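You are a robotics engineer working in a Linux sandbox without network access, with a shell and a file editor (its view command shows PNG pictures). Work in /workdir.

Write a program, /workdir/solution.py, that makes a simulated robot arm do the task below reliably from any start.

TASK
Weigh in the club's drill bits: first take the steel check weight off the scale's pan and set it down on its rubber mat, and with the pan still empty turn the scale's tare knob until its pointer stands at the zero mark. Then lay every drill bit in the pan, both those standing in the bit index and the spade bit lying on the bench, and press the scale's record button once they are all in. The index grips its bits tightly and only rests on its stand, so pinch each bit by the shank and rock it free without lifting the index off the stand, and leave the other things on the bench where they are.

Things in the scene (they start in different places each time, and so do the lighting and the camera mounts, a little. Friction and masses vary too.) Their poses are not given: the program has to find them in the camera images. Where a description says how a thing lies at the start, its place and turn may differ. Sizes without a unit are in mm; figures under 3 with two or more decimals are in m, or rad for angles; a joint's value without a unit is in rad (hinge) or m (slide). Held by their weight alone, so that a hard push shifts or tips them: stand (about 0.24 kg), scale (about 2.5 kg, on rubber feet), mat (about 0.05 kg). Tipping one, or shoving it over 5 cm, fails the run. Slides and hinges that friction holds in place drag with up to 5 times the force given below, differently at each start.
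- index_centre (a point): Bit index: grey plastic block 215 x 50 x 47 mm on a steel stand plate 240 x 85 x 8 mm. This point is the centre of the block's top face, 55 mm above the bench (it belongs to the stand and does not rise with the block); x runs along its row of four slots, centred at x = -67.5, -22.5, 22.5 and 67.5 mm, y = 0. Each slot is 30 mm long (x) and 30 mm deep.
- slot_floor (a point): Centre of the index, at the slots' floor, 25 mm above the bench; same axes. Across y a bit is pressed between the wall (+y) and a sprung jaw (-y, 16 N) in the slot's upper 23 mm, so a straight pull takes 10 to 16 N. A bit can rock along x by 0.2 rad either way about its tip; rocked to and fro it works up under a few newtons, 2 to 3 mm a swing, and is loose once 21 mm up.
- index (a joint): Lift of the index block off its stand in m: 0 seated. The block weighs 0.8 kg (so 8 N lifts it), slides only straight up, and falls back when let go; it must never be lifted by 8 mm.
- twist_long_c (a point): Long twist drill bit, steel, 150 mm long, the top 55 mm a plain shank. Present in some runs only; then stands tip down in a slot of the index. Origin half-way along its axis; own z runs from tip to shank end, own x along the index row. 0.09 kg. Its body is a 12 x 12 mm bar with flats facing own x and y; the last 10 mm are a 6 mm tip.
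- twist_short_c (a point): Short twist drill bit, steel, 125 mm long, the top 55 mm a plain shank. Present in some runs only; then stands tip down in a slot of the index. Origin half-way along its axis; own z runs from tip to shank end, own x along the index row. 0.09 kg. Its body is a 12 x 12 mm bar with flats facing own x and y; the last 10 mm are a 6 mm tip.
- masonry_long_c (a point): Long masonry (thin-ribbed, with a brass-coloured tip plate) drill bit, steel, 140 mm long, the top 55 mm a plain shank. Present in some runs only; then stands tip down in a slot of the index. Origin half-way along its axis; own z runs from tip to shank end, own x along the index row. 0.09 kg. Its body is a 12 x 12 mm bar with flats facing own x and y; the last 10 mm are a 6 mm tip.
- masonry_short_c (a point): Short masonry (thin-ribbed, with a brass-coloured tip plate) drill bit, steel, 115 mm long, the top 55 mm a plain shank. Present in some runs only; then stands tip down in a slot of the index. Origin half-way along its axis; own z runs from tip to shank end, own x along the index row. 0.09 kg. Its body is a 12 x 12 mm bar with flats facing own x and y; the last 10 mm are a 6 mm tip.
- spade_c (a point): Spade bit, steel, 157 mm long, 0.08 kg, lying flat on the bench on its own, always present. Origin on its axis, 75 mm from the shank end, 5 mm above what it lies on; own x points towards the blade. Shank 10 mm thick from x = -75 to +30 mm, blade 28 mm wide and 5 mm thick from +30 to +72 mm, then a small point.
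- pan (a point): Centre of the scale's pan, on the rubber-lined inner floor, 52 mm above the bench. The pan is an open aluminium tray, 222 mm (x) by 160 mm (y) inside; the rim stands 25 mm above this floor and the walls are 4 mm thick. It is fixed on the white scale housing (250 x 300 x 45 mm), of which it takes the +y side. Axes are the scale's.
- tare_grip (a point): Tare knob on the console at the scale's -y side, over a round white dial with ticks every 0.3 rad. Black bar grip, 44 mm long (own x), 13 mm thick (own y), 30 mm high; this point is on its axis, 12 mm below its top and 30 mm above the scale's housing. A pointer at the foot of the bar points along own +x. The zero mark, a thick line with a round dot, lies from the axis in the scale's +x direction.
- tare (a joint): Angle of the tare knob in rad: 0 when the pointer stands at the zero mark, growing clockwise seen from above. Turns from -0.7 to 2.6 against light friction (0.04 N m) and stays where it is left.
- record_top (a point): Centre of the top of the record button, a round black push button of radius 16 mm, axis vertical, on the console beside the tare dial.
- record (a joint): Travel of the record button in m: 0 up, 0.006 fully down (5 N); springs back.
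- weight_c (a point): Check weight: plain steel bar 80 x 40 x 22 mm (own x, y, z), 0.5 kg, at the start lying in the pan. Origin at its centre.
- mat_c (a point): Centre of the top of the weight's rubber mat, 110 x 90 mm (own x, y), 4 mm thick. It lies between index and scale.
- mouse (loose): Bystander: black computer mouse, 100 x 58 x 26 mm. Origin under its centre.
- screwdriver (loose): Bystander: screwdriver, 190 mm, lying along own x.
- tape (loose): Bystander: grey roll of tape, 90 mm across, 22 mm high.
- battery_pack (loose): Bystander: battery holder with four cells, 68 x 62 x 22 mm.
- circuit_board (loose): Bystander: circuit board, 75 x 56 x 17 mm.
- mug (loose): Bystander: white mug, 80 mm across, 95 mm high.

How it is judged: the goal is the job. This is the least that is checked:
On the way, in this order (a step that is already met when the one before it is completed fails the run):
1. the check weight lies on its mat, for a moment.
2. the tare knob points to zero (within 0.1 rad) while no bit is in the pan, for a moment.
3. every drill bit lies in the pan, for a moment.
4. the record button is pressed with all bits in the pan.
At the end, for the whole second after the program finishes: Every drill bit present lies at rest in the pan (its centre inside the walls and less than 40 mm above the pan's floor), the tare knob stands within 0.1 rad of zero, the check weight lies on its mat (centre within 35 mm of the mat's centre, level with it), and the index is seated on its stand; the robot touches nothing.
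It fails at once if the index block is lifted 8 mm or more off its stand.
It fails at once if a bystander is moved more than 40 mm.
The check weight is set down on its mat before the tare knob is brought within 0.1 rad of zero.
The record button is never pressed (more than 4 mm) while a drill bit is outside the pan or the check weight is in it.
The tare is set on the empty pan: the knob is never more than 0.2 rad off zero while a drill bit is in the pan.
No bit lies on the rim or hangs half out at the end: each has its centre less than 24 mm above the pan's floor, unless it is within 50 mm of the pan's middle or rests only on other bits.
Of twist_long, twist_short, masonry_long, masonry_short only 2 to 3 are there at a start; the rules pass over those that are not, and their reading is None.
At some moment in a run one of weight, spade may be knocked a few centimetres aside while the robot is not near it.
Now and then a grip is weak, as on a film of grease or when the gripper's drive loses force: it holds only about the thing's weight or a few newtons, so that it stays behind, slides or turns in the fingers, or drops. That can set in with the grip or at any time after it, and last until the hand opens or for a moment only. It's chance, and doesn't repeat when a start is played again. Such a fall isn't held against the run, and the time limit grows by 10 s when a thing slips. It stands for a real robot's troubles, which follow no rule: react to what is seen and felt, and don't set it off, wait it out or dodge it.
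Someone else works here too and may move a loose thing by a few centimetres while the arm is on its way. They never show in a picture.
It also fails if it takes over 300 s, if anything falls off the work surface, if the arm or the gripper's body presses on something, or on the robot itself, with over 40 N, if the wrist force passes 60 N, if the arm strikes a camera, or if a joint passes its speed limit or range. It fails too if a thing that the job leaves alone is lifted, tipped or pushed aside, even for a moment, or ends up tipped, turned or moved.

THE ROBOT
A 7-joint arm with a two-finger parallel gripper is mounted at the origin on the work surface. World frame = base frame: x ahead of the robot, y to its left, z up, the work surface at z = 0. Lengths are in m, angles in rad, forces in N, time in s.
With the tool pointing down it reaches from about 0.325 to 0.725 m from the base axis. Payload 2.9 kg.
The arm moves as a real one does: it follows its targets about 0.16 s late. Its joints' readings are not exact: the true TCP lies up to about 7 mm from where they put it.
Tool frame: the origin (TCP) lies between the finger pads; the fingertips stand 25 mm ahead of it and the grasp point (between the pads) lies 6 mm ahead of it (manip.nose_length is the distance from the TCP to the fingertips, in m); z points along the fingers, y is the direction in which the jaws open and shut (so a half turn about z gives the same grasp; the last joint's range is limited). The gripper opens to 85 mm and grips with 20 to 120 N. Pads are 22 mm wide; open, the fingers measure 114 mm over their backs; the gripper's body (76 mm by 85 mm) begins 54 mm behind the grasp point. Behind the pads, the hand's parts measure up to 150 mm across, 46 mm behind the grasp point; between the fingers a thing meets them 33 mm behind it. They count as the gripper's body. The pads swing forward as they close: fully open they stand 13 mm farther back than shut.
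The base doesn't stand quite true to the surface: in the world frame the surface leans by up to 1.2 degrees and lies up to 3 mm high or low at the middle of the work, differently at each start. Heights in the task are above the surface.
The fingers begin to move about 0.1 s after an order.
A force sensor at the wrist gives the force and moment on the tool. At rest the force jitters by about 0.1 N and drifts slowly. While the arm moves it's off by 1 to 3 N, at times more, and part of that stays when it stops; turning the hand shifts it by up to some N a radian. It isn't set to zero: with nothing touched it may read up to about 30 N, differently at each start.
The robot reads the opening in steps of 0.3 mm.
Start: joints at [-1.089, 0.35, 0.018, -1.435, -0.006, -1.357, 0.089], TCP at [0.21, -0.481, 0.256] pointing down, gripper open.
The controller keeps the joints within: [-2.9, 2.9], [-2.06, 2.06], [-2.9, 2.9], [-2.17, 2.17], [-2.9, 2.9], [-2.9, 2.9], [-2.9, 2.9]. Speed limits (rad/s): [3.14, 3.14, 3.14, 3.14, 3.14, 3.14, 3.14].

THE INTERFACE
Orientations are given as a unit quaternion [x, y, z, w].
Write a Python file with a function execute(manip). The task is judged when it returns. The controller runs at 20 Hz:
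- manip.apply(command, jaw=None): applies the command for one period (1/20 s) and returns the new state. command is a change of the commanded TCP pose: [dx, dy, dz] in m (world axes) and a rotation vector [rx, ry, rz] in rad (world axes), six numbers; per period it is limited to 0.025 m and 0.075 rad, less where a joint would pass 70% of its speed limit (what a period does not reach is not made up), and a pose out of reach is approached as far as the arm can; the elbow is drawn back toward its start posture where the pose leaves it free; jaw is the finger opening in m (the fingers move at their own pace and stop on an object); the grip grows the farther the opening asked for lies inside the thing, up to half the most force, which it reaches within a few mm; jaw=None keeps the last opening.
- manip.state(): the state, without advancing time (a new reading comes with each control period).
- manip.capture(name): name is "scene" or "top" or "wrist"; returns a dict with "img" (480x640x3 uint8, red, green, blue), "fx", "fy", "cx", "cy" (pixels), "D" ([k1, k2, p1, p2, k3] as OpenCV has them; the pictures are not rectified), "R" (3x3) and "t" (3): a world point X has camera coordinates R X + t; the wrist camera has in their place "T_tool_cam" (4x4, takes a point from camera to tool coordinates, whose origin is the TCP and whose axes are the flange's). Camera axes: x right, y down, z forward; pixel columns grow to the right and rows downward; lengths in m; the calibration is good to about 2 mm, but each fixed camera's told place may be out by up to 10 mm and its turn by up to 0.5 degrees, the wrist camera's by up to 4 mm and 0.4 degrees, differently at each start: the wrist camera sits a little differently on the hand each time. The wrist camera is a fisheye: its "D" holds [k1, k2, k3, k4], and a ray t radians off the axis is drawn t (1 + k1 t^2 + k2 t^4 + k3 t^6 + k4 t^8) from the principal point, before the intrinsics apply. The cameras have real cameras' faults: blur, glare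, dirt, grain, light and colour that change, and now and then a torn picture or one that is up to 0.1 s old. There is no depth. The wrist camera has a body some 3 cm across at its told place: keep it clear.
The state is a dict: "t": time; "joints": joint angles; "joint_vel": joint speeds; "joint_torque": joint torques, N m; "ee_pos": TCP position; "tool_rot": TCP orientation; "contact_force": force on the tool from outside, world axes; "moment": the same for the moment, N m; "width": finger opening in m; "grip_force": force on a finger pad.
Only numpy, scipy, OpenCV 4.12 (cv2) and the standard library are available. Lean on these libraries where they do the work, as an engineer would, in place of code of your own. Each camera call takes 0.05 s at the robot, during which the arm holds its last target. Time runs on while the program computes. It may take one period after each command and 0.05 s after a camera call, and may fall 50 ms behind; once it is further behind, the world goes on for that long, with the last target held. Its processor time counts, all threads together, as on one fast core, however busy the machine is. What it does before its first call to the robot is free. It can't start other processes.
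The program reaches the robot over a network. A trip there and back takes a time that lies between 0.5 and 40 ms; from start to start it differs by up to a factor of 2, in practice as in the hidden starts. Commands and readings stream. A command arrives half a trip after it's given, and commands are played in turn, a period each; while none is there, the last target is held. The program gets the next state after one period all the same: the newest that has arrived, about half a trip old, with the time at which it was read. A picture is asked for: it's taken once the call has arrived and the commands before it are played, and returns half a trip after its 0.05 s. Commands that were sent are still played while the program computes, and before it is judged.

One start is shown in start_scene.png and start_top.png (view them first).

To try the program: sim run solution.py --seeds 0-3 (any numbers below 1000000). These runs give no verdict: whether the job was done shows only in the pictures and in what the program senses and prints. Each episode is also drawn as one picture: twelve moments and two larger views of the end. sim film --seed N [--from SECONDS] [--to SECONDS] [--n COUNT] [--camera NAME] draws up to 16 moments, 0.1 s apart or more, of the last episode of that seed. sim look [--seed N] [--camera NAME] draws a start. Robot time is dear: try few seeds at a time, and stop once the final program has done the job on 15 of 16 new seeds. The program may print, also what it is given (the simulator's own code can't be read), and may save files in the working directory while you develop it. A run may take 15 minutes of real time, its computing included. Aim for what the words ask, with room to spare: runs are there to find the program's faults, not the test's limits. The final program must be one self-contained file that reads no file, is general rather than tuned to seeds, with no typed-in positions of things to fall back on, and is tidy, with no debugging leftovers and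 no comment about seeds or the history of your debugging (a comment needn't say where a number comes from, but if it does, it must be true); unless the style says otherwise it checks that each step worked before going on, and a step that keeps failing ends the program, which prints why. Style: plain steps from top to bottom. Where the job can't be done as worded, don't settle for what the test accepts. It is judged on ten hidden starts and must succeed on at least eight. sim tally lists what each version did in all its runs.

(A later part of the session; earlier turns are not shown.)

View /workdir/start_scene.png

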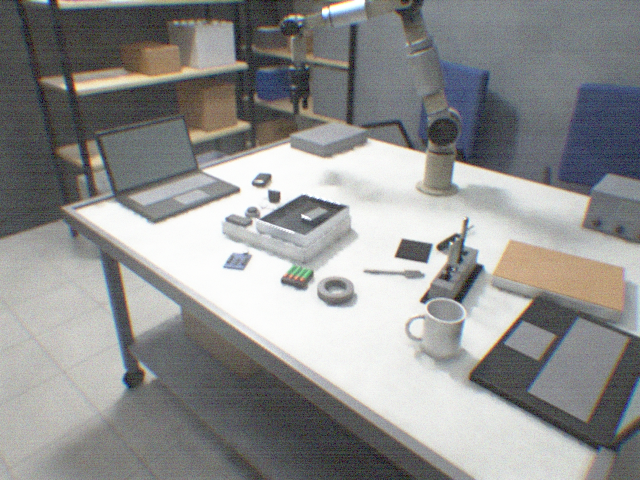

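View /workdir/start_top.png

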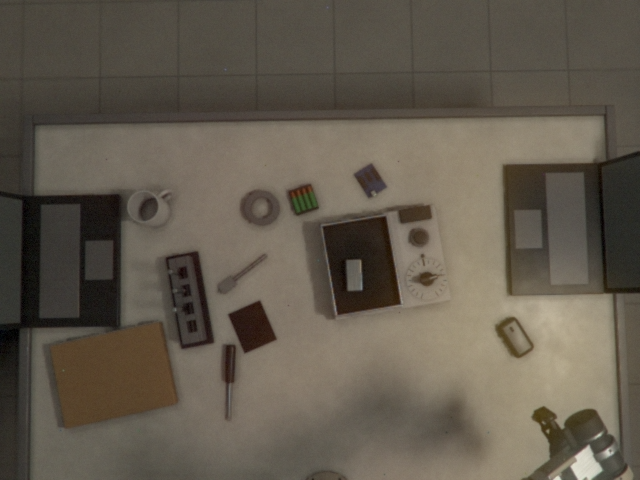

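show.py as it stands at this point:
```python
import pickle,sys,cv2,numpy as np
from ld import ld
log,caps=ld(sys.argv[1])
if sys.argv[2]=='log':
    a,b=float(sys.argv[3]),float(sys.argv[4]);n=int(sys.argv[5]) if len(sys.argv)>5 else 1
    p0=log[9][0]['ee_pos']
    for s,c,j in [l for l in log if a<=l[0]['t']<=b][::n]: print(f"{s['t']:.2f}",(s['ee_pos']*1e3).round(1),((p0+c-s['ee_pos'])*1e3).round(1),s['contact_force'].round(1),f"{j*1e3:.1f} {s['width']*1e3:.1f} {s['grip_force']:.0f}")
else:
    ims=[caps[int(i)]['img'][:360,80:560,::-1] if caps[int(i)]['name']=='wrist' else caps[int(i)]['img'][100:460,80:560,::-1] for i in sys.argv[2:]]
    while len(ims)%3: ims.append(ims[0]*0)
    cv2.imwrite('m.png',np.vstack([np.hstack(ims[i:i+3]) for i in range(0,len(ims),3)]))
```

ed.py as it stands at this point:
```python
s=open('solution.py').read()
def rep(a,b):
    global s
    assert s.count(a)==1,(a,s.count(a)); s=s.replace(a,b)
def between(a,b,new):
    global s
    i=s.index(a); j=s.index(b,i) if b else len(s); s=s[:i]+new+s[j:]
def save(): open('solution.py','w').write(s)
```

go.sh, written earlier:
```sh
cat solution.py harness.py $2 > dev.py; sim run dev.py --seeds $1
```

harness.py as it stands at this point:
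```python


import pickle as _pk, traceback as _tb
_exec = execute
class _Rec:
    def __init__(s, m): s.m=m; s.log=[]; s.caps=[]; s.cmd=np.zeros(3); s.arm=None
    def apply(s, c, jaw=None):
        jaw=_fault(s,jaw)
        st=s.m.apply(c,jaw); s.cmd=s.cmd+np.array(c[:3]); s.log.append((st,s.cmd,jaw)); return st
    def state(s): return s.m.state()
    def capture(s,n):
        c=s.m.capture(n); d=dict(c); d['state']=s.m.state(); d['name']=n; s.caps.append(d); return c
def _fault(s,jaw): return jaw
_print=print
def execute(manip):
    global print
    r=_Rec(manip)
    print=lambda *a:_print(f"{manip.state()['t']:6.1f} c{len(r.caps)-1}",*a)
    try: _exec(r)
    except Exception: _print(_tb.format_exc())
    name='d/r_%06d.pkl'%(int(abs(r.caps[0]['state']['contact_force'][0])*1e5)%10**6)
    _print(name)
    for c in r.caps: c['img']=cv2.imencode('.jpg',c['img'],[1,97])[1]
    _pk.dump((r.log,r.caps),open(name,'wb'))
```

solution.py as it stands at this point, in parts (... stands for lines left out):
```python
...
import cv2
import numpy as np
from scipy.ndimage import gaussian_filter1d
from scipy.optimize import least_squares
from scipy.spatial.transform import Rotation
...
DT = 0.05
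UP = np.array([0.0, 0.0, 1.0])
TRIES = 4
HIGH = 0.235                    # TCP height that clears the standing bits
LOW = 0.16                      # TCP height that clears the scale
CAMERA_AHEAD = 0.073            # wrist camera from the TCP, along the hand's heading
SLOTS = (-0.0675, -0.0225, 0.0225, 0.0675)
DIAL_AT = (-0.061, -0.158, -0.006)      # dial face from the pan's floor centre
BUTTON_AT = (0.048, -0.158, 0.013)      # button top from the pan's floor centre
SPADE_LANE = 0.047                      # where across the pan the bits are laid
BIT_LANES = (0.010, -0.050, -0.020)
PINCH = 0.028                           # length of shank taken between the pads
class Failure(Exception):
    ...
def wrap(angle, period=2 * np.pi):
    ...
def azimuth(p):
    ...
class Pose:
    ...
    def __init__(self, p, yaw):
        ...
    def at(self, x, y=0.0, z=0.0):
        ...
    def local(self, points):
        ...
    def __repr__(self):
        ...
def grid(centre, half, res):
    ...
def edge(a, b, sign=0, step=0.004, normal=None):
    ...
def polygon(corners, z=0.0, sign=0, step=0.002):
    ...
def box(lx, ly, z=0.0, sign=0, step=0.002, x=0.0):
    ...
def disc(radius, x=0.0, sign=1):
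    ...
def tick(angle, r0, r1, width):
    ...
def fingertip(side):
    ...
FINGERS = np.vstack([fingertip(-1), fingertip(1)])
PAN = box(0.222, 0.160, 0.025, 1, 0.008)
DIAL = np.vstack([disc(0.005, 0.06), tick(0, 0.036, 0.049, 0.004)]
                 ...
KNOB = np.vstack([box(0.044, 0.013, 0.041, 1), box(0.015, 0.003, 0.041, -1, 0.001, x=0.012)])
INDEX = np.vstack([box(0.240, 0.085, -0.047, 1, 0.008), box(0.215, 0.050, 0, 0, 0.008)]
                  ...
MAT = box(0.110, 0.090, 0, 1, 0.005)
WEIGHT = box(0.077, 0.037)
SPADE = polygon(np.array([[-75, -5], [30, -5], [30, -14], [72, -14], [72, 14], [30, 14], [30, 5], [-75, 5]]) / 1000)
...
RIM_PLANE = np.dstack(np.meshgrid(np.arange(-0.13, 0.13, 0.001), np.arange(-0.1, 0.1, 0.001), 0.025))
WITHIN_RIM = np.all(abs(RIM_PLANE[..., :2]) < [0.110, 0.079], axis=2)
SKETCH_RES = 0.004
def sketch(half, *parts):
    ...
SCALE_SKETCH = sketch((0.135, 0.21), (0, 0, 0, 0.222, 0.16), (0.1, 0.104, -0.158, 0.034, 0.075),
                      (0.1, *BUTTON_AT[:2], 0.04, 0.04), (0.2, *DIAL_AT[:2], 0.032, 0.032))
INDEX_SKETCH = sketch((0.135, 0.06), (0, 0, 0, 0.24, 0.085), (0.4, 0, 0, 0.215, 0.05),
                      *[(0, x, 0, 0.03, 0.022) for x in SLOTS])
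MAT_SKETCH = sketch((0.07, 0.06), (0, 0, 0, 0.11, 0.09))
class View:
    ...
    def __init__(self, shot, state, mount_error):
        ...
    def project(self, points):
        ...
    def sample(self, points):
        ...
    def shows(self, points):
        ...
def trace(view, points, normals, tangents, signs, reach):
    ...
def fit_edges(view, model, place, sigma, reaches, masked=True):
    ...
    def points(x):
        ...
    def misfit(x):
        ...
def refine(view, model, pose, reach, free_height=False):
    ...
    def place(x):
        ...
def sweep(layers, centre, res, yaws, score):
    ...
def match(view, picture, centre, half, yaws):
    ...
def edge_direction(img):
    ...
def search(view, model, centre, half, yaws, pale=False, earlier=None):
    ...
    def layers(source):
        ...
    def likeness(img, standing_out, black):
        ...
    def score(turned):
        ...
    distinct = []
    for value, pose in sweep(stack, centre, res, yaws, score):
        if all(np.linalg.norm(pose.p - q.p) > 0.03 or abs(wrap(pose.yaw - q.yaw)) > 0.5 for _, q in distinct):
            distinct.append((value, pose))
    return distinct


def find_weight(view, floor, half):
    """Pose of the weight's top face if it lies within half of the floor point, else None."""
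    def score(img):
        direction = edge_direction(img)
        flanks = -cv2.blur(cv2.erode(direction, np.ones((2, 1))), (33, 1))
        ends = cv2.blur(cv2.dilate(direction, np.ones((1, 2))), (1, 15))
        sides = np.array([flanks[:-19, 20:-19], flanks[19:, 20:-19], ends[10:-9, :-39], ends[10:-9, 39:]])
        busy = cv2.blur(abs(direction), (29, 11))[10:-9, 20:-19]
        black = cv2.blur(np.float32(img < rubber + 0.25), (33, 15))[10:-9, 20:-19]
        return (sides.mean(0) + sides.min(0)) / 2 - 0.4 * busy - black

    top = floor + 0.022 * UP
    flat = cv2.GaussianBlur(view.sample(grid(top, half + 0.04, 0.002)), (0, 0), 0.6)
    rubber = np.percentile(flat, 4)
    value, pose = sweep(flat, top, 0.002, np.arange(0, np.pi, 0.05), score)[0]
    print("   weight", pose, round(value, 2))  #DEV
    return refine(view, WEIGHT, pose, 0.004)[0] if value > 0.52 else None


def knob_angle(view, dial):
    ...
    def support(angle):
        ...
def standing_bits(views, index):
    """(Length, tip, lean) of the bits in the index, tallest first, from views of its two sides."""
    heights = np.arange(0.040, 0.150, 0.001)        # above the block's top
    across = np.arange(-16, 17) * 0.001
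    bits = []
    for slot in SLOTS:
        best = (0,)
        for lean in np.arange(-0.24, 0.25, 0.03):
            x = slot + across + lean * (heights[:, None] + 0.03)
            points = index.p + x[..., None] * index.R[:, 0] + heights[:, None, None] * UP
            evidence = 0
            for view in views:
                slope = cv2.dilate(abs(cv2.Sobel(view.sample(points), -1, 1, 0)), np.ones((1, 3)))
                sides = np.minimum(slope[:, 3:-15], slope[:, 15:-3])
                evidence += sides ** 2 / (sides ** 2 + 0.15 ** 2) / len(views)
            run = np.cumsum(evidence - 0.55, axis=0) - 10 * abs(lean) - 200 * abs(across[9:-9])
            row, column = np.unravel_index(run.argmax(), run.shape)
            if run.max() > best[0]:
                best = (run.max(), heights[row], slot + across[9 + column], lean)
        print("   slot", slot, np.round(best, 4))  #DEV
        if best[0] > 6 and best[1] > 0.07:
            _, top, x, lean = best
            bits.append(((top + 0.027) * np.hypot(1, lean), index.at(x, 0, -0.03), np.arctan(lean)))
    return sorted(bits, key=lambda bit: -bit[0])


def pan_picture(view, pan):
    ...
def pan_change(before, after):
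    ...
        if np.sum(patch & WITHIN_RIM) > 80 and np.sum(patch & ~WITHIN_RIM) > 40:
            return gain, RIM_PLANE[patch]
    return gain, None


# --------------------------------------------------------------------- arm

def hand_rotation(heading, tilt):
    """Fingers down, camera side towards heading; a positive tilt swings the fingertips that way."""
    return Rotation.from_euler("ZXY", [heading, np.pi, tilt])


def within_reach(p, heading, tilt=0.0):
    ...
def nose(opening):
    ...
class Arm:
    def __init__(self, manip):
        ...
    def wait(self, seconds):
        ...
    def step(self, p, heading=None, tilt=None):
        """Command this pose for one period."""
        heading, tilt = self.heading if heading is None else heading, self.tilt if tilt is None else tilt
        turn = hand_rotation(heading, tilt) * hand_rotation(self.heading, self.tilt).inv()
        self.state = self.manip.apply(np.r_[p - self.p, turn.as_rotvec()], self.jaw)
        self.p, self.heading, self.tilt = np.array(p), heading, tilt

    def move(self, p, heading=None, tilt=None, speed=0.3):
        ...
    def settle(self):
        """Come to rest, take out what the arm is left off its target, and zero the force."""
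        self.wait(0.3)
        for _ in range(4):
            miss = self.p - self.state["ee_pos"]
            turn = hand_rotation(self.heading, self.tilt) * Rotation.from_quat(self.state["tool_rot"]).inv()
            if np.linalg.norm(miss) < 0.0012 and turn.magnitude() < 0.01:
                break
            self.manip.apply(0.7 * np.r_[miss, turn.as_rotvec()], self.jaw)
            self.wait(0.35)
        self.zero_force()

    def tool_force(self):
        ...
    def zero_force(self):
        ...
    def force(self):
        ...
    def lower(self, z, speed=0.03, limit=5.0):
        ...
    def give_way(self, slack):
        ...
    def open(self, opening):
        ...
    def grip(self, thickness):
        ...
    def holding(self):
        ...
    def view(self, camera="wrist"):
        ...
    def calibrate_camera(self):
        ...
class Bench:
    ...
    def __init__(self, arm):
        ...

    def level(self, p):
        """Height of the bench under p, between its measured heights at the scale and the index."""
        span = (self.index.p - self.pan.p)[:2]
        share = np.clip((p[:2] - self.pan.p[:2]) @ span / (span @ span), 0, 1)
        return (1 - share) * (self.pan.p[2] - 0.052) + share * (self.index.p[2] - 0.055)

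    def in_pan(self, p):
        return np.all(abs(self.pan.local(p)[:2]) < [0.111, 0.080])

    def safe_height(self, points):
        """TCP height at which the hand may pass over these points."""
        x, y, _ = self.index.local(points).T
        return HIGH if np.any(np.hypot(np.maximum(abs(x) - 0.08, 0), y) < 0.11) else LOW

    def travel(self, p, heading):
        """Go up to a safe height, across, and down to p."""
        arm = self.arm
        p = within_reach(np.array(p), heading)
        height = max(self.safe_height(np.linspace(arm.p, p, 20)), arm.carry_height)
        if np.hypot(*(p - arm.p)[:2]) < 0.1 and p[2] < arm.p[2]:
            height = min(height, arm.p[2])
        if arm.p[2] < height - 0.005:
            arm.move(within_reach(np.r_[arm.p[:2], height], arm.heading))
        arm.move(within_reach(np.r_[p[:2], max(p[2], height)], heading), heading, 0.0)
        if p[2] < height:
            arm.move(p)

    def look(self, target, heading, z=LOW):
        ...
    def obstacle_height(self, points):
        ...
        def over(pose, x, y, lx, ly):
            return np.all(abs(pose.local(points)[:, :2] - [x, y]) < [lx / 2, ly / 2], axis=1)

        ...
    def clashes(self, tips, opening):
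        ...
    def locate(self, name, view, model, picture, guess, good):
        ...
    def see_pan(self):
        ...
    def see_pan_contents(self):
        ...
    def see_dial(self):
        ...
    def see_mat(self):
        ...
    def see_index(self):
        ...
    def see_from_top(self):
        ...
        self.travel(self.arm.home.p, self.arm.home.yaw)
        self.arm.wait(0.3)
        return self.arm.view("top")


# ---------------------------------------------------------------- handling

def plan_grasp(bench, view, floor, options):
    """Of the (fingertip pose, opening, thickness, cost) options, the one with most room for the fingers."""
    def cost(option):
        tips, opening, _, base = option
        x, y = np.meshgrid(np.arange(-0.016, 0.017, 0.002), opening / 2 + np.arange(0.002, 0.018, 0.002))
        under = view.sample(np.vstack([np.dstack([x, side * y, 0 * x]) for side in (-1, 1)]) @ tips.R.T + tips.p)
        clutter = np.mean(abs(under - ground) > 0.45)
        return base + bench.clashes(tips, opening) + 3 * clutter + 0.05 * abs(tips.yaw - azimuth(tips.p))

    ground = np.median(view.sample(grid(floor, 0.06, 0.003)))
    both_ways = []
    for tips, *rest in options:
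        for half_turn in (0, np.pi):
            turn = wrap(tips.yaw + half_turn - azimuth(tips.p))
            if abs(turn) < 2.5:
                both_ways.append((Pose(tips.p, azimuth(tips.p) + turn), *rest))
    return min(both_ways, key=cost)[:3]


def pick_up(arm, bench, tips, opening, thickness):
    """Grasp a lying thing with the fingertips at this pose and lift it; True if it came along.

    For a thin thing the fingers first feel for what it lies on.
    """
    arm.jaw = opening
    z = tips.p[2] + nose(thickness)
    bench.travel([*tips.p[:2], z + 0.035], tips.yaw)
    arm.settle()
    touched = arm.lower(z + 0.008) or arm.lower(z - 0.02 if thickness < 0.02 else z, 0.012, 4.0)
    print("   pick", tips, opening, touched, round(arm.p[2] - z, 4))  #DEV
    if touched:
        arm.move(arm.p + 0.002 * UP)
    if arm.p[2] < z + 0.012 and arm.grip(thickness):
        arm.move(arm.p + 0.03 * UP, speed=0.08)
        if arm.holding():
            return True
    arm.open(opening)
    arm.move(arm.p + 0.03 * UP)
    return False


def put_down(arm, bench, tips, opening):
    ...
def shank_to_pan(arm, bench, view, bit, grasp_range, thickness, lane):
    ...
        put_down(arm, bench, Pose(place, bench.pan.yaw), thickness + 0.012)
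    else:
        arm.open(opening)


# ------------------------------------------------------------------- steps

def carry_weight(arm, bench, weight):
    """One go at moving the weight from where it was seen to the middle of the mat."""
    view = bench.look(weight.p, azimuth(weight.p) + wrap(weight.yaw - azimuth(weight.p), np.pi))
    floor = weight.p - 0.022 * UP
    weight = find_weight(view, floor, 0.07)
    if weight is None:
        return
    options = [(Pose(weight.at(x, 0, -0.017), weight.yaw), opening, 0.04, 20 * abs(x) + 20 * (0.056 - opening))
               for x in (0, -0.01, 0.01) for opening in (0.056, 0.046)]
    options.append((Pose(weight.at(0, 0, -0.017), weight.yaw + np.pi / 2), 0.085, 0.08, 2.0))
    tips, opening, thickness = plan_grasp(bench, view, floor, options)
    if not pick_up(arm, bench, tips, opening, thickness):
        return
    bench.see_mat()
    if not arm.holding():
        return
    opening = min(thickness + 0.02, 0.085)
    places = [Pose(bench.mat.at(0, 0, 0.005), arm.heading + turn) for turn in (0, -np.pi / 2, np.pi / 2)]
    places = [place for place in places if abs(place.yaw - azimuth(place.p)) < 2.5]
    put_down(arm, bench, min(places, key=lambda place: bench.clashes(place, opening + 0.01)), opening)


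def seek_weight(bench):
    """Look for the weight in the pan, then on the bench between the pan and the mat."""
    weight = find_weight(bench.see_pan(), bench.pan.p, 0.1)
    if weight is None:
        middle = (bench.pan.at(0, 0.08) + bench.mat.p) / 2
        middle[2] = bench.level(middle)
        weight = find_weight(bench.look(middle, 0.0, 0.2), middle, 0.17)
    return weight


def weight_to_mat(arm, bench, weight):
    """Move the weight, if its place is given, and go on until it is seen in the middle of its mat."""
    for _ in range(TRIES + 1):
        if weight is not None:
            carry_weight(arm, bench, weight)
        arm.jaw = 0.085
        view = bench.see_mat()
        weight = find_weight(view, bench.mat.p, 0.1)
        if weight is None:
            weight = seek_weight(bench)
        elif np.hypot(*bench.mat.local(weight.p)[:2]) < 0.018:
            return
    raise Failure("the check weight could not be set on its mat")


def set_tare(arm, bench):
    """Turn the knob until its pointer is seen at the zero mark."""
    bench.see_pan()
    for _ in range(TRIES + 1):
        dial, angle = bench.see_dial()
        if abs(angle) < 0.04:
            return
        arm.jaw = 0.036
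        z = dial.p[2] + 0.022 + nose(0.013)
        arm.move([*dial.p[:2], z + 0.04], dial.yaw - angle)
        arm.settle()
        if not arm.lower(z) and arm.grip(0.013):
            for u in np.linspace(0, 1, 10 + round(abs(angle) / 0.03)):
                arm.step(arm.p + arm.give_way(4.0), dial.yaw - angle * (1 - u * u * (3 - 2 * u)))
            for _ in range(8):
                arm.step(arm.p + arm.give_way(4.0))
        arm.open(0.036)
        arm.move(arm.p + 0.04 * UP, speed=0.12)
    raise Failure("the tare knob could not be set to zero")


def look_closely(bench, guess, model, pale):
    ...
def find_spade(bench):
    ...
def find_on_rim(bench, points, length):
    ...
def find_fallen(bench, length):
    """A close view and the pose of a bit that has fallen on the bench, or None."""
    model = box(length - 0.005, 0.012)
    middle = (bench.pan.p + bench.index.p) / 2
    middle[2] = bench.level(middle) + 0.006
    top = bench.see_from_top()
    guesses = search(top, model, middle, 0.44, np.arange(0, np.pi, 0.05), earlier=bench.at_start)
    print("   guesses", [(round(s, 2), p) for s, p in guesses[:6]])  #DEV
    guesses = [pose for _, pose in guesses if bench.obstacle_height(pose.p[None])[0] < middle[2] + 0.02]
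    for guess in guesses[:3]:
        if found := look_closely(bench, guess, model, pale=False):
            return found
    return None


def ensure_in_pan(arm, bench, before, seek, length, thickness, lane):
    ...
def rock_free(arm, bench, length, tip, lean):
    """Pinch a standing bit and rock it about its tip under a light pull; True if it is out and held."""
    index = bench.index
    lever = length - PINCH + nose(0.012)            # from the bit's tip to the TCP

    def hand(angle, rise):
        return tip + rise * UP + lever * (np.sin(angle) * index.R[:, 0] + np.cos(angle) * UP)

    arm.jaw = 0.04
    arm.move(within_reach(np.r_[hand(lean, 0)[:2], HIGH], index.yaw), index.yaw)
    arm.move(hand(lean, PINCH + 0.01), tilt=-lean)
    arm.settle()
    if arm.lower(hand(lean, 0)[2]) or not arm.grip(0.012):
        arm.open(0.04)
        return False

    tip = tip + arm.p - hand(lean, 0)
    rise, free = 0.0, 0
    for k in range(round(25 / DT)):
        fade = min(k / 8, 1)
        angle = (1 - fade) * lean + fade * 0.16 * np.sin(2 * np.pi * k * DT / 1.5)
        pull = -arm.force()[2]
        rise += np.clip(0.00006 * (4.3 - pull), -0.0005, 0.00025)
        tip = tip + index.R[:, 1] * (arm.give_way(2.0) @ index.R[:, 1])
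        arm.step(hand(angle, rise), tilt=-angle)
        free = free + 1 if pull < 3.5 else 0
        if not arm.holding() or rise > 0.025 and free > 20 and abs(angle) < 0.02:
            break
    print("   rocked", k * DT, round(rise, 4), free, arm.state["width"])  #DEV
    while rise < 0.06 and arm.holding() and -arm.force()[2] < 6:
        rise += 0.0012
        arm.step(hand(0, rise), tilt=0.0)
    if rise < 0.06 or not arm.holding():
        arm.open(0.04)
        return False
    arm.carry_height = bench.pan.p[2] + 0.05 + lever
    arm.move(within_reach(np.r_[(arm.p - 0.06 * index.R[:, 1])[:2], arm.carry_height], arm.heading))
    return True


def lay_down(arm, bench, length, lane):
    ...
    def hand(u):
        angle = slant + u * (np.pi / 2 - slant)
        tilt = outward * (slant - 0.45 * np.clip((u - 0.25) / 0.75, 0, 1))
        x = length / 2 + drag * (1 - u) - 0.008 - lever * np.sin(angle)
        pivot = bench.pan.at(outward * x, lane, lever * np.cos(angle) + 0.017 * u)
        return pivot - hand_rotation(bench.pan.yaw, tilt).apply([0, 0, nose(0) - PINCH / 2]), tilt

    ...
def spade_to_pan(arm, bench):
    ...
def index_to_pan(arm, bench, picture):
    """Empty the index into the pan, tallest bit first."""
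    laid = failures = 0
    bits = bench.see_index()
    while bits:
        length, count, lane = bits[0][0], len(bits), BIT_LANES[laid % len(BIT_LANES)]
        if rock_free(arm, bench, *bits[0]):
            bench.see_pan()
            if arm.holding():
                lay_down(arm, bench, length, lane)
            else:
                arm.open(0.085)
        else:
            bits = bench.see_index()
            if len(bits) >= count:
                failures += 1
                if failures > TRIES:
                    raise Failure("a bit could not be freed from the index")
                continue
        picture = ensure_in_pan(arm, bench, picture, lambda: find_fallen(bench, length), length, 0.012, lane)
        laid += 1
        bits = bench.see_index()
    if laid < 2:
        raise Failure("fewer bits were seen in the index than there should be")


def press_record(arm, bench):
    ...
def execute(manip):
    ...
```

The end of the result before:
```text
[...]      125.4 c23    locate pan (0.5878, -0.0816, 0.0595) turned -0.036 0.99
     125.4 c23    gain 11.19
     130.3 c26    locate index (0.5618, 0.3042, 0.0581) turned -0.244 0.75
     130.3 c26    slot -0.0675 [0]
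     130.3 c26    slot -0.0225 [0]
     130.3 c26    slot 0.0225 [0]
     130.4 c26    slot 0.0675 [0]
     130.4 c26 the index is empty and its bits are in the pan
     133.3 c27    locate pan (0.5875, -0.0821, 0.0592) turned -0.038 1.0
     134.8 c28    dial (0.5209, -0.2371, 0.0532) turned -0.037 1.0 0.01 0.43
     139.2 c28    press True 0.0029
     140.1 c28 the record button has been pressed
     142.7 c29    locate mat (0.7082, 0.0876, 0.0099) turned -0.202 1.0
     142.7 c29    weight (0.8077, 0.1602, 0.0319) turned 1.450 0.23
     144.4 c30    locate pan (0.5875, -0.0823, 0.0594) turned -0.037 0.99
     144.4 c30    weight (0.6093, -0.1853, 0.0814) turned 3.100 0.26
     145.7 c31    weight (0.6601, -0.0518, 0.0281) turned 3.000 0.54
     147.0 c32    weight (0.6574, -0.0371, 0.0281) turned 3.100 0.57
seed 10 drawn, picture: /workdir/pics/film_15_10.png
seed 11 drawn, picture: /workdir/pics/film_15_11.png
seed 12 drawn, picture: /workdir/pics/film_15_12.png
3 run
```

```bash
cd /workdir; ls -t d | head -3; python3 show.py d/r_163533.pkl 29 30 32 18 23 16
```

View /workdir/pics/film_15_12.png

```text
r_346857.pkl
r_163533.pkl
r_297762.pkl
```

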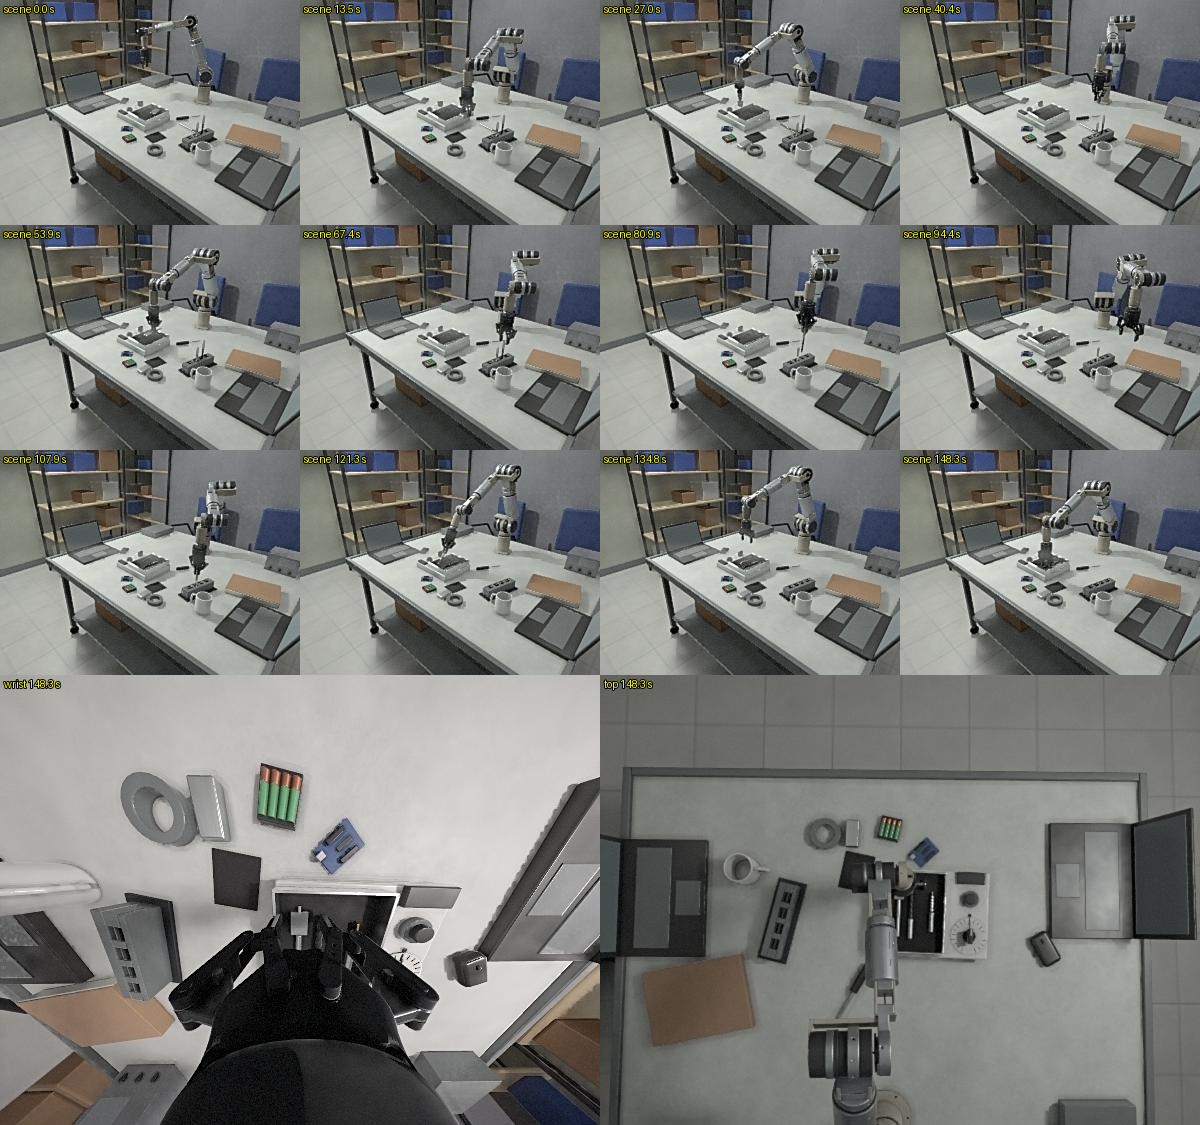

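```bash
cd /workdir; python3 - <<'E'
import ed
from ed import *
between('def hand_rotation','def nose','''def upright(heading, tilt):
    """Fingers down, camera side towards heading; a positive tilt swings the fingertips that way."""
    return Rotation.from_euler("ZXY", [heading, np.pi, tilt])


def overreach(p, heading, tilt):
    """How much too far out (or in) the wrist would be for an elbow that is neither straight nor folded."""
    wrist = p - upright(heading, tilt).apply([0, 0, 0.288]) - [0, 0, 0.228]
    radius = np.hypot(*wrist[:2])
    return radius - np.clip(radius, *np.sqrt(np.maximum(np.array([0.40, 0.792]) ** 2 - wrist[2] ** 2, 0.06)))


def hand_rotation(p, heading, tilt):
    """The hand's orientation at p, leaning just enough to keep the wrist within reach."""
    lean = np.arcsin(np.clip(overreach(p, heading, tilt) / 0.288, -0.6, 0.6))
    return Rotation.from_rotvec(lean * np.cross(p, UP) / np.hypot(*p[:2])) * upright(heading, tilt)


''')
rep("turn = hand_rotation(heading, tilt) * hand_rotation(self.heading, self.tilt).inv()","turn = hand_rotation(p, heading, tilt) * hand_rotation(self.p, self.heading, self.tilt).inv()")
rep("turn = hand_rotation(self.heading, self.tilt) * Rot","turn = hand_rotation(self.p, self.heading, self.tilt) * Rot")
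rep("        p = within_reach(np.array(p), heading)\n","        p = np.array(p)\n")
rep("arm.move(within_reach(np.r_[arm.p[:2], height], arm.heading))","arm.move([*arm.p[:2], height])")
rep("arm.move(within_reach(np.r_[p[:2], max(p[2], height)], heading), heading, 0.0)","arm.move([*p[:2], max(p[2], height)], heading, 0.0)")
rep("arm.move(within_reach(np.r_[hand(lean, 0)[:2], HIGH], index.yaw), index.yaw)","arm.move([*hand(lean, 0)[:2], HIGH], index.yaw)")
rep("arm.move(within_reach(np.r_[(arm.p - 0.06 * index.R[:, 1])[:2], arm.carry_height], arm.heading))","arm.move([*(arm.p - 0.06 * index.R[:, 1])[:2], arm.carry_height])")
rep("pivot - hand_rotation(bench.pan.yaw, tilt)","pivot - upright(bench.pan.yaw, tilt)")
rep('''        if np.hypot(*(p - arm.p)[:2]) < 0.1 and p[2] < arm.p[2]:
            height = min(height, arm.p[2])
''','')
# weight search
rep('''def find_weight(view, floor, half):
    """Pose of the weight's top face if it lies within half of the floor point, else None."""
''','''def find_weight(bench, view, floor, half):
    """Pose of the weight's top face if it lies within half of the floor point and level with it, else None."""
''')
rep('''    flat = cv2.GaussianBlur(view.sample(grid(top, half + 0.04, 0.002)), (0, 0), 0.6)
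    rubber = np.percentile(flat, 4)
''','''    points = grid(top, half + 0.04, 0.002)
    flat = cv2.GaussianBlur(view.sample(points), (0, 0), 0.6)
    rubber = np.percentile(flat, 2)
    flat[(bench.obstacle_height(points) > floor[2] + 0.035) | ~view.shows(points)] = rubber
''')
rep("return np.all(abs(pose.local(points)[:, :2] - [x, y]) < [lx / 2, ly / 2], axis=1)","return np.all(abs(pose.local(points)[..., :2] - [x, y]) < [lx / 2, ly / 2], axis=-1)")
rep("bench.obstacle_height(pose.p[None])[0]","bench.obstacle_height(pose.p)")
rep('''    def in_pan(self, p):
        return np.all(abs(self.pan.local(p)[:2]) < [0.111, 0.080])

''','''    def on_mat(self, points):
        return np.all(abs(self.mat.local(points)[..., :2]) < [0.058, 0.048], axis=-1)

''')
between('def plan_grasp','    both_ways','''def plan_grasp(bench, view, floor, options):
    """Of the (fingertip pose, opening, thickness, cost) options, the one with most room for the fingers."""
    def cost(option):
        tips, opening, thickness, base = option
        x, y = np.meshgrid(np.arange(-0.014, 0.015, 0.002), np.arange(thickness / 2 + 0.004, opening / 2 + 0.014, 0.002))
        swept = np.vstack([np.dstack([x, side * y, 0 * x + 0.008]) for side in (-1, 1)]) @ tips.R.T + tips.p
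        clutter = np.clip((abs(view.sample(swept) - ground) - 0.15) / 0.25, 0, 1) * ~bench.on_mat(swept)
        return base + bench.clashes(tips, opening) + 8 * clutter.mean() + 0.05 * abs(tips.yaw - azimuth(tips.p))

    around = grid(floor, 0.075, 0.003)
    ground = np.median(view.sample(around)[~bench.on_mat(around)])
''')
rep('''    z = tips.p[2] + nose(thickness)
    bench.travel([*tips.p[:2], z + 0.035], tips.yaw)
    arm.settle()
''','''    z = tips.p[2] + nose(thickness)
    xy = (tips.p - hand_rotation(tips.p + nose(thickness) * UP, tips.yaw, 0).apply([0, 0, 0.7 * nose(opening)]))[:2]
    hover = 0.035
    while bench.clashes(Pose(tips.p + hover * UP, tips.yaw), opening):
        hover += 0.01
    bench.travel([*xy, z + hover], tips.yaw)
    arm.settle()
''')
between('def carry_weight','def set_tare','''def carry_weight(arm, bench, weight):
    """One go at moving the weight from where it was seen to the middle of the mat."""
    view = bench.look(weight.p, azimuth(weight.p) + wrap(weight.yaw - azimuth(weight.p), np.pi))
    floor = weight.p - 0.022 * UP
    weight = find_weight(bench, view, floor, 0.07)
    if weight is None:
        return
    by_flanks = [(Pose(weight.at(x, 0, -0.017), weight.yaw), opening, 0.04, 20 * abs(x) + 30 * (0.056 - opening))
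                 for x in np.arange(-0.03, 0.031, 0.01) for opening in (0.056, 0.047)]
    by_ends = [(Pose(weight.at(0, y, -0.017), weight.yaw + np.pi / 2), 0.085, 0.08, 1.5 + 20 * abs(y))
               for y in (-0.01, 0, 0.01)]
    tips, opening, thickness = plan_grasp(bench, view, floor, by_flanks + by_ends)
    if not pick_up(arm, bench, tips, opening, thickness):
        return
    bench.see_mat()
    if not arm.holding():
        return
    opening = min(thickness + 0.02, 0.085)
    headings = [arm.heading + turn for turn in (0, -np.pi / 2, np.pi / 2)]
    places = [Pose(Pose(bench.mat.p, heading).at(-tips.local(weight.p)[0], 0, 0.005), heading)
              for heading in headings if abs(heading - azimuth(bench.mat.p)) < 2.5]
    put_down(arm, bench, min(places, key=lambda place: bench.clashes(place, opening + 0.01)), opening)


def seek_weight(bench):
    """Look for the weight in the pan, then on the bench around the mat."""
    weight = find_weight(bench, bench.see_pan(), bench.pan.p, 0.1)
    for shift in (-0.08, 0.08):
        if weight is None:
            floor = bench.mat.p + [shift, 0, -0.004]
            weight = find_weight(bench, bench.look(floor, 0.0, HIGH), floor, 0.2)
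    return weight


def weight_to_mat(arm, bench, weight):
    """Move the weight, if its place is given, and go on until it is seen in the middle of its mat."""
    for _ in range(TRIES + 1):
        if weight is not None:
            carry_weight(arm, bench, weight)
        arm.jaw = 0.085
        view = bench.see_mat()
        weight = find_weight(bench, view, bench.mat.p, 0.14)
        if weight is None:
            weight = seek_weight(bench)
        elif np.hypot(*bench.mat.local(weight.p)[:2]) < 0.018:
            return
    raise Failure("the check weight could not be set on its mat")


''')
rep('''    tip = tip + arm.p - hand(lean, 0)
    rise, free = 0.0, 0
    for k in range(round(25 / DT)):
        fade = min(k / 8, 1)
        angle = (1 - fade) * lean + fade * 0.16 * np.sin(2 * np.pi * k * DT / 1.5)
''','''    # Far from the base the outward swing is cut short. The unloaded stand creeps along with the
    # rocking bit, so the bit is led a little towards where the stand first stood.
    tip = tip + arm.p - hand(lean, 0)
    outmost = next((a for a in np.arange(0.16, 0.02, -0.01) if overreach(hand(a, 0.02), index.yaw, -a) < 0.005), 0.02)
    inmost = max(outmost - 0.32, -0.185)
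    lead = np.clip(index.local(bench.index_home)[0], -0.009, 0.009)
    rise, free = 0.0, 0
    for k in range(round(30 / DT)):
        fade = min(k / 8, 1)
        swing = (outmost + inmost + (outmost - inmost) * np.sin(2 * np.pi * k * DT / 1.5)) / 2
        angle = (1 - fade) * lean + fade * swing
        if k < 100:
            tip = tip + index.R[:, 0] * lead / 100
''')
rep("and abs(angle) < 0.02:","and abs(angle) < 0.025:")
rep('''    bits = bench.see_index()
    while bits:''','''    bits = bench.see_index()
    bench.index_home = bench.index.p
    while bits:''')
rep("across = np.arange(-16, 17) * 0.001","across = np.arange(-19, 20) * 0.001")
rep("np.arange(-0.24, 0.25, 0.03)","np.arange(-0.33, 0.34, 0.03)")
ed.save()
E
python3 - <<'E'
s=open('/workdir/harness.py').read()
s=s.replace("s.caps.append(d); return c","""s.caps.append(d)
        d['img']=cv2.imencode('.jpg',c['img'],[1,97])[1]
        return c""").replace("for c in r.caps: c['img']=cv2.imencode('.jpg',c['img'],[1,97])[1]\n    ","")
open('/workdir/harness.py','w').write(s)
E
sh go.sh 12-14 | grep -v "slot .*\[0\]\|locate pan.* \(1.0\|0.9.*\)$" | cut -c1-150
```

```text
seed 12: ran (178.22 s, 1.14 s of it while the program computed)
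  peaks (forces smoothed over 0.04 s; joint_speed as a share of its limit): {'wrist_N': 22.29, 'joint_speed': 0.42}; upsets: ['weight knocked at 22.1 
  printed:
       0.7 c0    mount [-0.0005  0.0009  0.0021] 0.8529411764705882
       0.9 c1    coarse 0.7345075011253357 0.8308013677597046 0.9450798630714417 (0.5813, -0.0749, 0.0520) turned -0.050 (0.5691, 0.3066, 0.0550) turn
       4.0 c2    weight (0.5460, -0.0649, 0.0817) turned 0.300 0.96
       5.2 c3    weight (0.5449, -0.0627, 0.0817) turned 0.300 0.96
      10.8 c3    pick (0.5441, -0.0612, 0.0647) turned -1.271 0.085 False 0.0
      11.8 c3    grip 0.0783 70.41662798146717 [ 0.9 -0.6  3.6]
      14.8 c4    locate mat (0.7082, 0.0872, 0.0095) turned -0.204 1.0
      18.7 c4    put True 0.0059 0.0783
      21.4 c5    locate mat (0.7084, 0.0873, 0.0100) turned -0.202 1.0
      21.4 c5    weight (0.7141, 0.0857, 0.0320) turned 1.300 0.95
      21.4 c5 the check weight is on its mat
      24.6 c7    dial (0.5207, -0.2373, 0.0535) turned -0.037 1.0 0.719 0.51
      29.1 c7    grip 0.0116 58.47670555114746 [-1.8 -3.4 -6.9]
      33.5 c8    dial (0.5210, -0.2380, 0.0535) turned -0.038 1.0 -0.016 0.43
      33.5 c8 the tare is at zero
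      39.9 c11    close (0.4781, 0.1740, 0.0083) turned 1.440 (0.4767, 0.1758, 0.0083) turned 1.429 0.92 0.86
      48.2 c11    pick (0.4767, 0.1758, 0.0043) turned 1.429 0.026000000000000002 True -0.0029
      49.7 c11    grip 0.00783 58.88088583946228 [-0.1  0.3 -0.7]
      57.9 c12    put True -0.0009 0.00783
      60.5 c13    gain 21.07
      60.5 c13 the spade bit is in the pan
      65.4 c16    locate index (0.5721, 0.3046, 0.0581) turned -0.216 0.72
      65.4 c16    slot -0.0225 [ 3.44675e+01  1.26000e-01 -2.45000e-02 -0.00000e+00]
      65.5 c16    slot 0.0225 [ 2.07409e+01  9.10000e-02  2.05000e-02 -0.00000e+00]
      70.8 c16    grip 0.01073 59.82670605182648 [-1.8 -2.7  3.2]
      80.6 c16    rocked 9.75 0.0255 44 0.01073
      87.6 c17    lay 1 0.0028
      90.4 c17    laid 0 [3.7 0.4 5.7] 0.01044 57
      92.5 c18    gain 8.28
      97.5 c21    locate index (0.5653, 0.3076, 0.0586) turned -0.212 0.77
      97.5 c21    slot 0.0225 [19.8494  0.09    0.0245 -0.03  ]
     103.9 c21    grip 0.01073 59.69742000102997 [-0.4 -0.2  2.1]
     108.6 c21    rocked 4.65 0.0191 5 0.00551
     114.0 c24    locate index (0.5693, 0.3071, 0.0589) turned -0.242 0.74
     114.0 c24    slot 0.0225 [12.8761  0.088   0.0255  0.03  ]
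     119.2 c24    grip 0.01073 60.41495203971863 [-1.3 -1.9  5.7]
     129.8 c24    rocked 10.5 0.0277 57 0.01073
     137.2 c25    lay 1 0.0066
     140.0 c25    laid 0 [3.1 0.3 8.2] 0.01073 61
     142.3 c26    gain 11.25
     147.2 c29    locate index (0.5678, 0.3083, 0.0582) turned -0.245 0.78
     147.3 c29 the index is empty and its bits are in the pan
     151.7 c31    dial (0.5209, -0.2371, 0.0531) turned -0.037 1.0 0.006 0.38
     155.6 c31    press True 0.0028
     156.6 c31 the record button has been pressed
     159.2 c32    locate mat (0.7084, 0.0875, 0.0096) turned -0.201 1.0
     159.2 c32    weight (0.8483, 0.0996, 0.0316) turned 1.200 0.8
     161.6 c33    weight (0.8466, 0.1025, 0.0316) turned 1.300 0.87
     165.2 c33    pick (0.8464, 0.1020, 0.0146) turned 1.247 0.056 False 0.0
     166.6 c33    grip 0.04002 59.85984659520909 [1.7 1.1 3.2]
     170.2 c34    locate mat (0.7083, 0.0882, 0.0099) turned -0.202 1.0
     173.9 c34    put True 0.0078 0.03973
     176.6 c35    locate mat (0.7085, 0.0866, 0.0089) turned -0.204 1.0
     176.6 c35    weight (0.7096, 0.0925, 0.0309) turned 2.950 0.95
     176.6 c35 the check weight is still on its mat: done
    d/r_173415.pkl
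seed 13: ran (198.24 s, 1.47 s of it while the program computed)
  peaks (forces smoothed over 0.04 s; joint_speed as a share of its limit): {'wrist_N': 22.68, 'joint_speed': 0.43}; upsets: ['mat was moved 32 mm at 
  printed:
       0.7 c0    mount [ 0.001  -0.0014  0.0016] 0.8529411764705882
       0.9 c1    coarse 0.8909415602684021 0.6325565576553345 0.9710013270378113 (0.5405, -0.0860, 0.0520) turned -0.100 (0.6314, 0.3221, 0.0550) turn
       3.9 c2    weight (0.5014, -0.0901, 0.0804) turned 3.050 0.96
       4.9 c3    weight (0.4997, -0.0909, 0.0804) turned 3.050 0.96
      10.2 c3    pick (0.5007, -0.0928, 0.0634) turned -1.655 0.085 False 0.0
      11.2 c3    grip 0.0783 72.97974228858948 [ 0.5 -0.3 -3.7]
      15.0 c4    locate mat (0.5952, 0.1958, 0.0088) turned 0.109 0.32
      15.1 c5    locate mat (0.5980, 0.1686, 0.0089) turned 0.107 1.0
      19.1 c5    put True 0.0028 0.0783
      21.8 c6    locate mat (0.5984, 0.1676, 0.0098) turned 0.106 1.0
      21.9 c6    weight (0.6003, 0.1698, 0.0318) turned 1.650 0.93
      21.9 c6 the check weight is on its mat
      25.1 c8    dial (0.4633, -0.2464, 0.0525) turned -0.071 1.0 1.091 0.5
      31.3 c8    grip 0.0116 58.42304348945618 [-2.8  1.5 -6.2]
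      36.3 c9    dial (0.4630, -0.2466, 0.0525) turned -0.071 1.0 0.023 0.42
      36.3 c9 the tare is at zero
      42.4 c12    close (0.3987, 0.1706, 0.0081) turned 1.740 (0.3997, 0.1721, 0.0081) turned 1.782 0.7 0.78
      42.4 c12    close (0.3987, 0.1706, 0.0081) turned 1.740 (0.3997, 0.1716, 0.0081) turned 5.162 0.41 0.49
      42.4 c12    close (0.3987, 0.1706, 0.0081) turned 1.740 (0.4109, 0.1204, 0.0081) turned 4.943 0.34 0.55
      43.3 c13    close (0.4075, 0.1616, 0.0081) turned 4.860 (0.3966, 0.1717, 0.0081) turned 1.717 0.78 0.82
      51.0 c13    pick (0.3966, 0.1717, 0.0041) turned 1.717 0.026000000000000002 True 0.0027
      52.5 c13    grip 0.00783 58.94106924533844 [-0.  -0.1 -1.1]
      61.0 c14    put True -0.0008 0.00783
      63.6 c15    rim 0 42 [-0.129  -0.0865  0.025 ]
      63.6 c15    rim 0 18 [-0.129   0.0795  0.025 ]
      63.6 c15    gain 21.03
      63.6 c15 the spade bit is in the pan
      68.7 c18    locate index (0.6325, 0.3295, 0.0630) turned -0.188 0.73
      68.7 c18    slot -0.0225 [ 2.52819e+01  1.14000e-01 -2.25000e-02 -0.00000e+00]
      68.7 c18    slot 0.0225 [19.1544  0.101   0.0255 -0.03  ]
      74.8 c18    grip 0.01073 59.44994330406189 [-0.4 -0.4  2.1]
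      85.4 c18    rocked 10.5 0.0276 55 0.01073
      92.6 c19    lay -1 0.0
      95.4 c19    laid 0 [-0.4 -0.   5.4] 0.01073 57
      97.9 c20    gain 13.06
     103.1 c23    locate index (0.6248, 0.3315, 0.0656) turned -0.193 0.77
     103.1 c23    slot 0.0225 [21.0211  0.134   0.0215 -0.    ]
     108.0 c23    grip 0.0 0.0 [-0.4 -0.2  0.3]
     113.2 c26    locate index (0.6257, 0.3295, 0.0632) turned -0.187 0.74
     113.2 c26    slot 0.0225 [24.201   0.138   0.0255 -0.03  ]
     119.3 c26    grip 0.0 0.0 [-0.2  0.1 -0. ]
     124.5 c29    locate index (0.6256, 0.3295, 0.0633) turned -0.187 0.73
     124.6 c29    slot 0.0225 [19.1505  0.101   0.0235 -0.    ]
     130.5 c29    grip 0.01044 59.0108996629715 [-0.3  0.2  2.4]
     141.2 c29    rocked 10.600000000000001 0.0251 32 0.01044
     148.8 c30    lay -1 0.0
     151.6 c30    laid 0 [-2.   0.3  4. ] 0.01044 54
     154.1 c31    gain 8.57
     159.2 c34    locate index (0.6255, 0.3287, 0.0635) turned -0.206 0.79
     159.3 c34 the index is empty and its bits are in the pan
     163.9 c36    dial (0.4633, -0.2466, 0.0523) turned -0.071 1.0 0.019 0.41
     168.6 c36    press True 0.0065
     169.6 c36 the record button has been pressed
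     172.6 c37    locate mat (0.5985, 0.1678, 0.0088) turned 0.105 0.9
     172.7 c37    weight (0.6103, 0.2441, 0.0308) turned 1.600 0.92
     175.1 c38    weight (0.6093, 0.2427, 0.0308) turned 1.600 0.9
     183.7 c38    pick (0.6102, 0.2438, 0.0138) turned -1.556 0.056 False 0.0
     185.0 c38    grip 0.03886 59.34000849723816 [-0.1  0.8  4.8]
     189.8 c39    locate mat (0.5981, 0.1674, 0.0087) turned 0.107 1.0
     193.9 c39    put True 0.0026 0.03886
     196.5 c40    locate mat (0.5985, 0.1677, 0.0096) turned 0.109 1.0
     196.6 c40    weight (0.6026, 0.1661, 0.0316) turned 0.100 0.91
     196.6 c40 the check weight is still on its mat: done
    d/r_108079.pkl
seed 14: ran (153.62 s, 1.01 s of it while the program computed)
  peaks (forces smoothed over 0.04 s; joint_speed as a share of its limit): {'wrist_N': 16.29, 'joint_speed': 0.41}; upsets: ['spade knocked at 63.8 s
  printed:
       0.7 c0    mount [ 0.0026 -0.0003  0.0004] 0.8823529411764706
       0.9 c1    coarse 0.85735023021698 0.7118096351623535 0.9486607313156128 (0.5688, -0.1118, 0.0520) turned -0.150 (0.4046, 0.2557, 0.0550) turned
       3.8 c2    weight (0.5761, -0.1234, 0.0804) turned 0.200 0.95
       5.0 c3    weight (0.5764, -0.1229, 0.0804) turned 0.250 0.95
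       9.7 c3    pick (0.5760, -0.1226, 0.0634) turned 0.222 0.056 False 0.0
      11.0 c3    grip 0.03857 60.46244144439697 [-0.3  0.6  0.4]
      14.2 c4    locate mat (0.4349, 0.0816, 0.0047) turned -0.077 1.0
      18.3 c4    put True 0.0019 0.03857
      21.0 c5    locate mat (0.4349, 0.0823, 0.0044) turned -0.077 1.0
      21.0 c5    weight (0.4371, 0.0841, 0.0264) turned 3.050 0.96
      21.0 c5 the check weight is on its mat
      24.2 c7    dial (0.4969, -0.2655, 0.0519) turned -0.139 0.99 1.398 0.47
      30.4 c7    grip 0.0116 58.7991464138031 [-4.7  1.6 -5. ]
      35.9 c8    dial (0.4969, -0.2662, 0.0519) turned -0.138 1.0 0.012 0.56
      35.9 c8 the tare is at zero
      42.5 c11    close (0.6464, 0.1991, 0.0076) turned 1.740 (0.6402, 0.1952, 0.0076) turned 1.743 1.02 0.97
      50.5 c11    pick (0.6402, 0.1952, 0.0036) turned 1.743 0.026000000000000002 True -0.0002
      52.0 c11    grip 0.00783 58.73353600502014 [ 0.3  0.1 -1.1]
      60.6 c12    put True -0.0002 0.00783
      63.1 c13    rim 0 515 [ 0.12341553 -0.04223495  0.025     ]
      63.1 c13    gain 18.82
      63.1 c13 the spade bit is in the pan
      68.1 c16    locate index (0.4015, 0.2564, 0.0554) turned 0.016 0.77
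      68.1 c16    slot -0.0225 [ 2.35603e+01  1.00000e-01 -2.35000e-02 -0.00000e+00]
      68.1 c16    slot 0.0225 [ 2.92293e+01  1.15000e-01  2.05000e-02 -0.00000e+00]
      73.6 c16    grip 0.01073 59.75540578365326 [-0.4 -2.2  3.9]
      86.4 c16    rocked 12.75 0.0275 47 0.01073
      93.3 c17    lay 1 0.0019
      96.1 c17    laid 0 [ 3.4 -0.1  5.7] 0.01073 57
      98.3 c18    gain 9.75
     103.2 c21    locate index (0.3951, 0.2563, 0.0554) turned 0.026 0.77
     103.2 c21    slot -0.0225 [ 2.48355e+01  9.90000e-02 -2.35000e-02 -0.00000e+00]
     109.1 c21    grip 0.01073 59.89580154418945 [-0.  -2.2  3.5]
     121.9 c21    rocked 12.75 0.0257 43 0.01073
     129.0 c22    lay 1 0.0045
     131.8 c22    laid 0 [ 4.  -0.1  6.6] 0.01073 57
     134.1 c23    gain 5.62
     139.1 c26    locate index (0.3968, 0.2572, 0.0560) turned 0.030 0.8
     139.1 c26    slot -0.0675 [ 0.1483  0.041  -0.0675 -0.    ]
     139.1 c26 the index is empty and its bits are in the pan
     143.5 c28    dial (0.4968, -0.2658, 0.0517) turned -0.138 0.99 -0.0 0.53
     147.9 c28    press True 0.0032
     148.9 c28 the record button has been pressed
     152.0 c29    locate mat (0.4347, 0.0819, 0.0045) turned -0.077 1.0
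     152.0 c29    weight (0.4368, 0.0837, 0.0265) turned 3.050 0.96
     152.0 c29 the check weight is still on its mat: done
    d/r_273779.pkl
seed 12 drawn, picture: /workdir/pics/film_18_12.png
seed 13 drawn, picture: /workdir/pics/film_18_13.png
seed 14 drawn, picture: /workdir/pics/film_18_14.png
3 run
```

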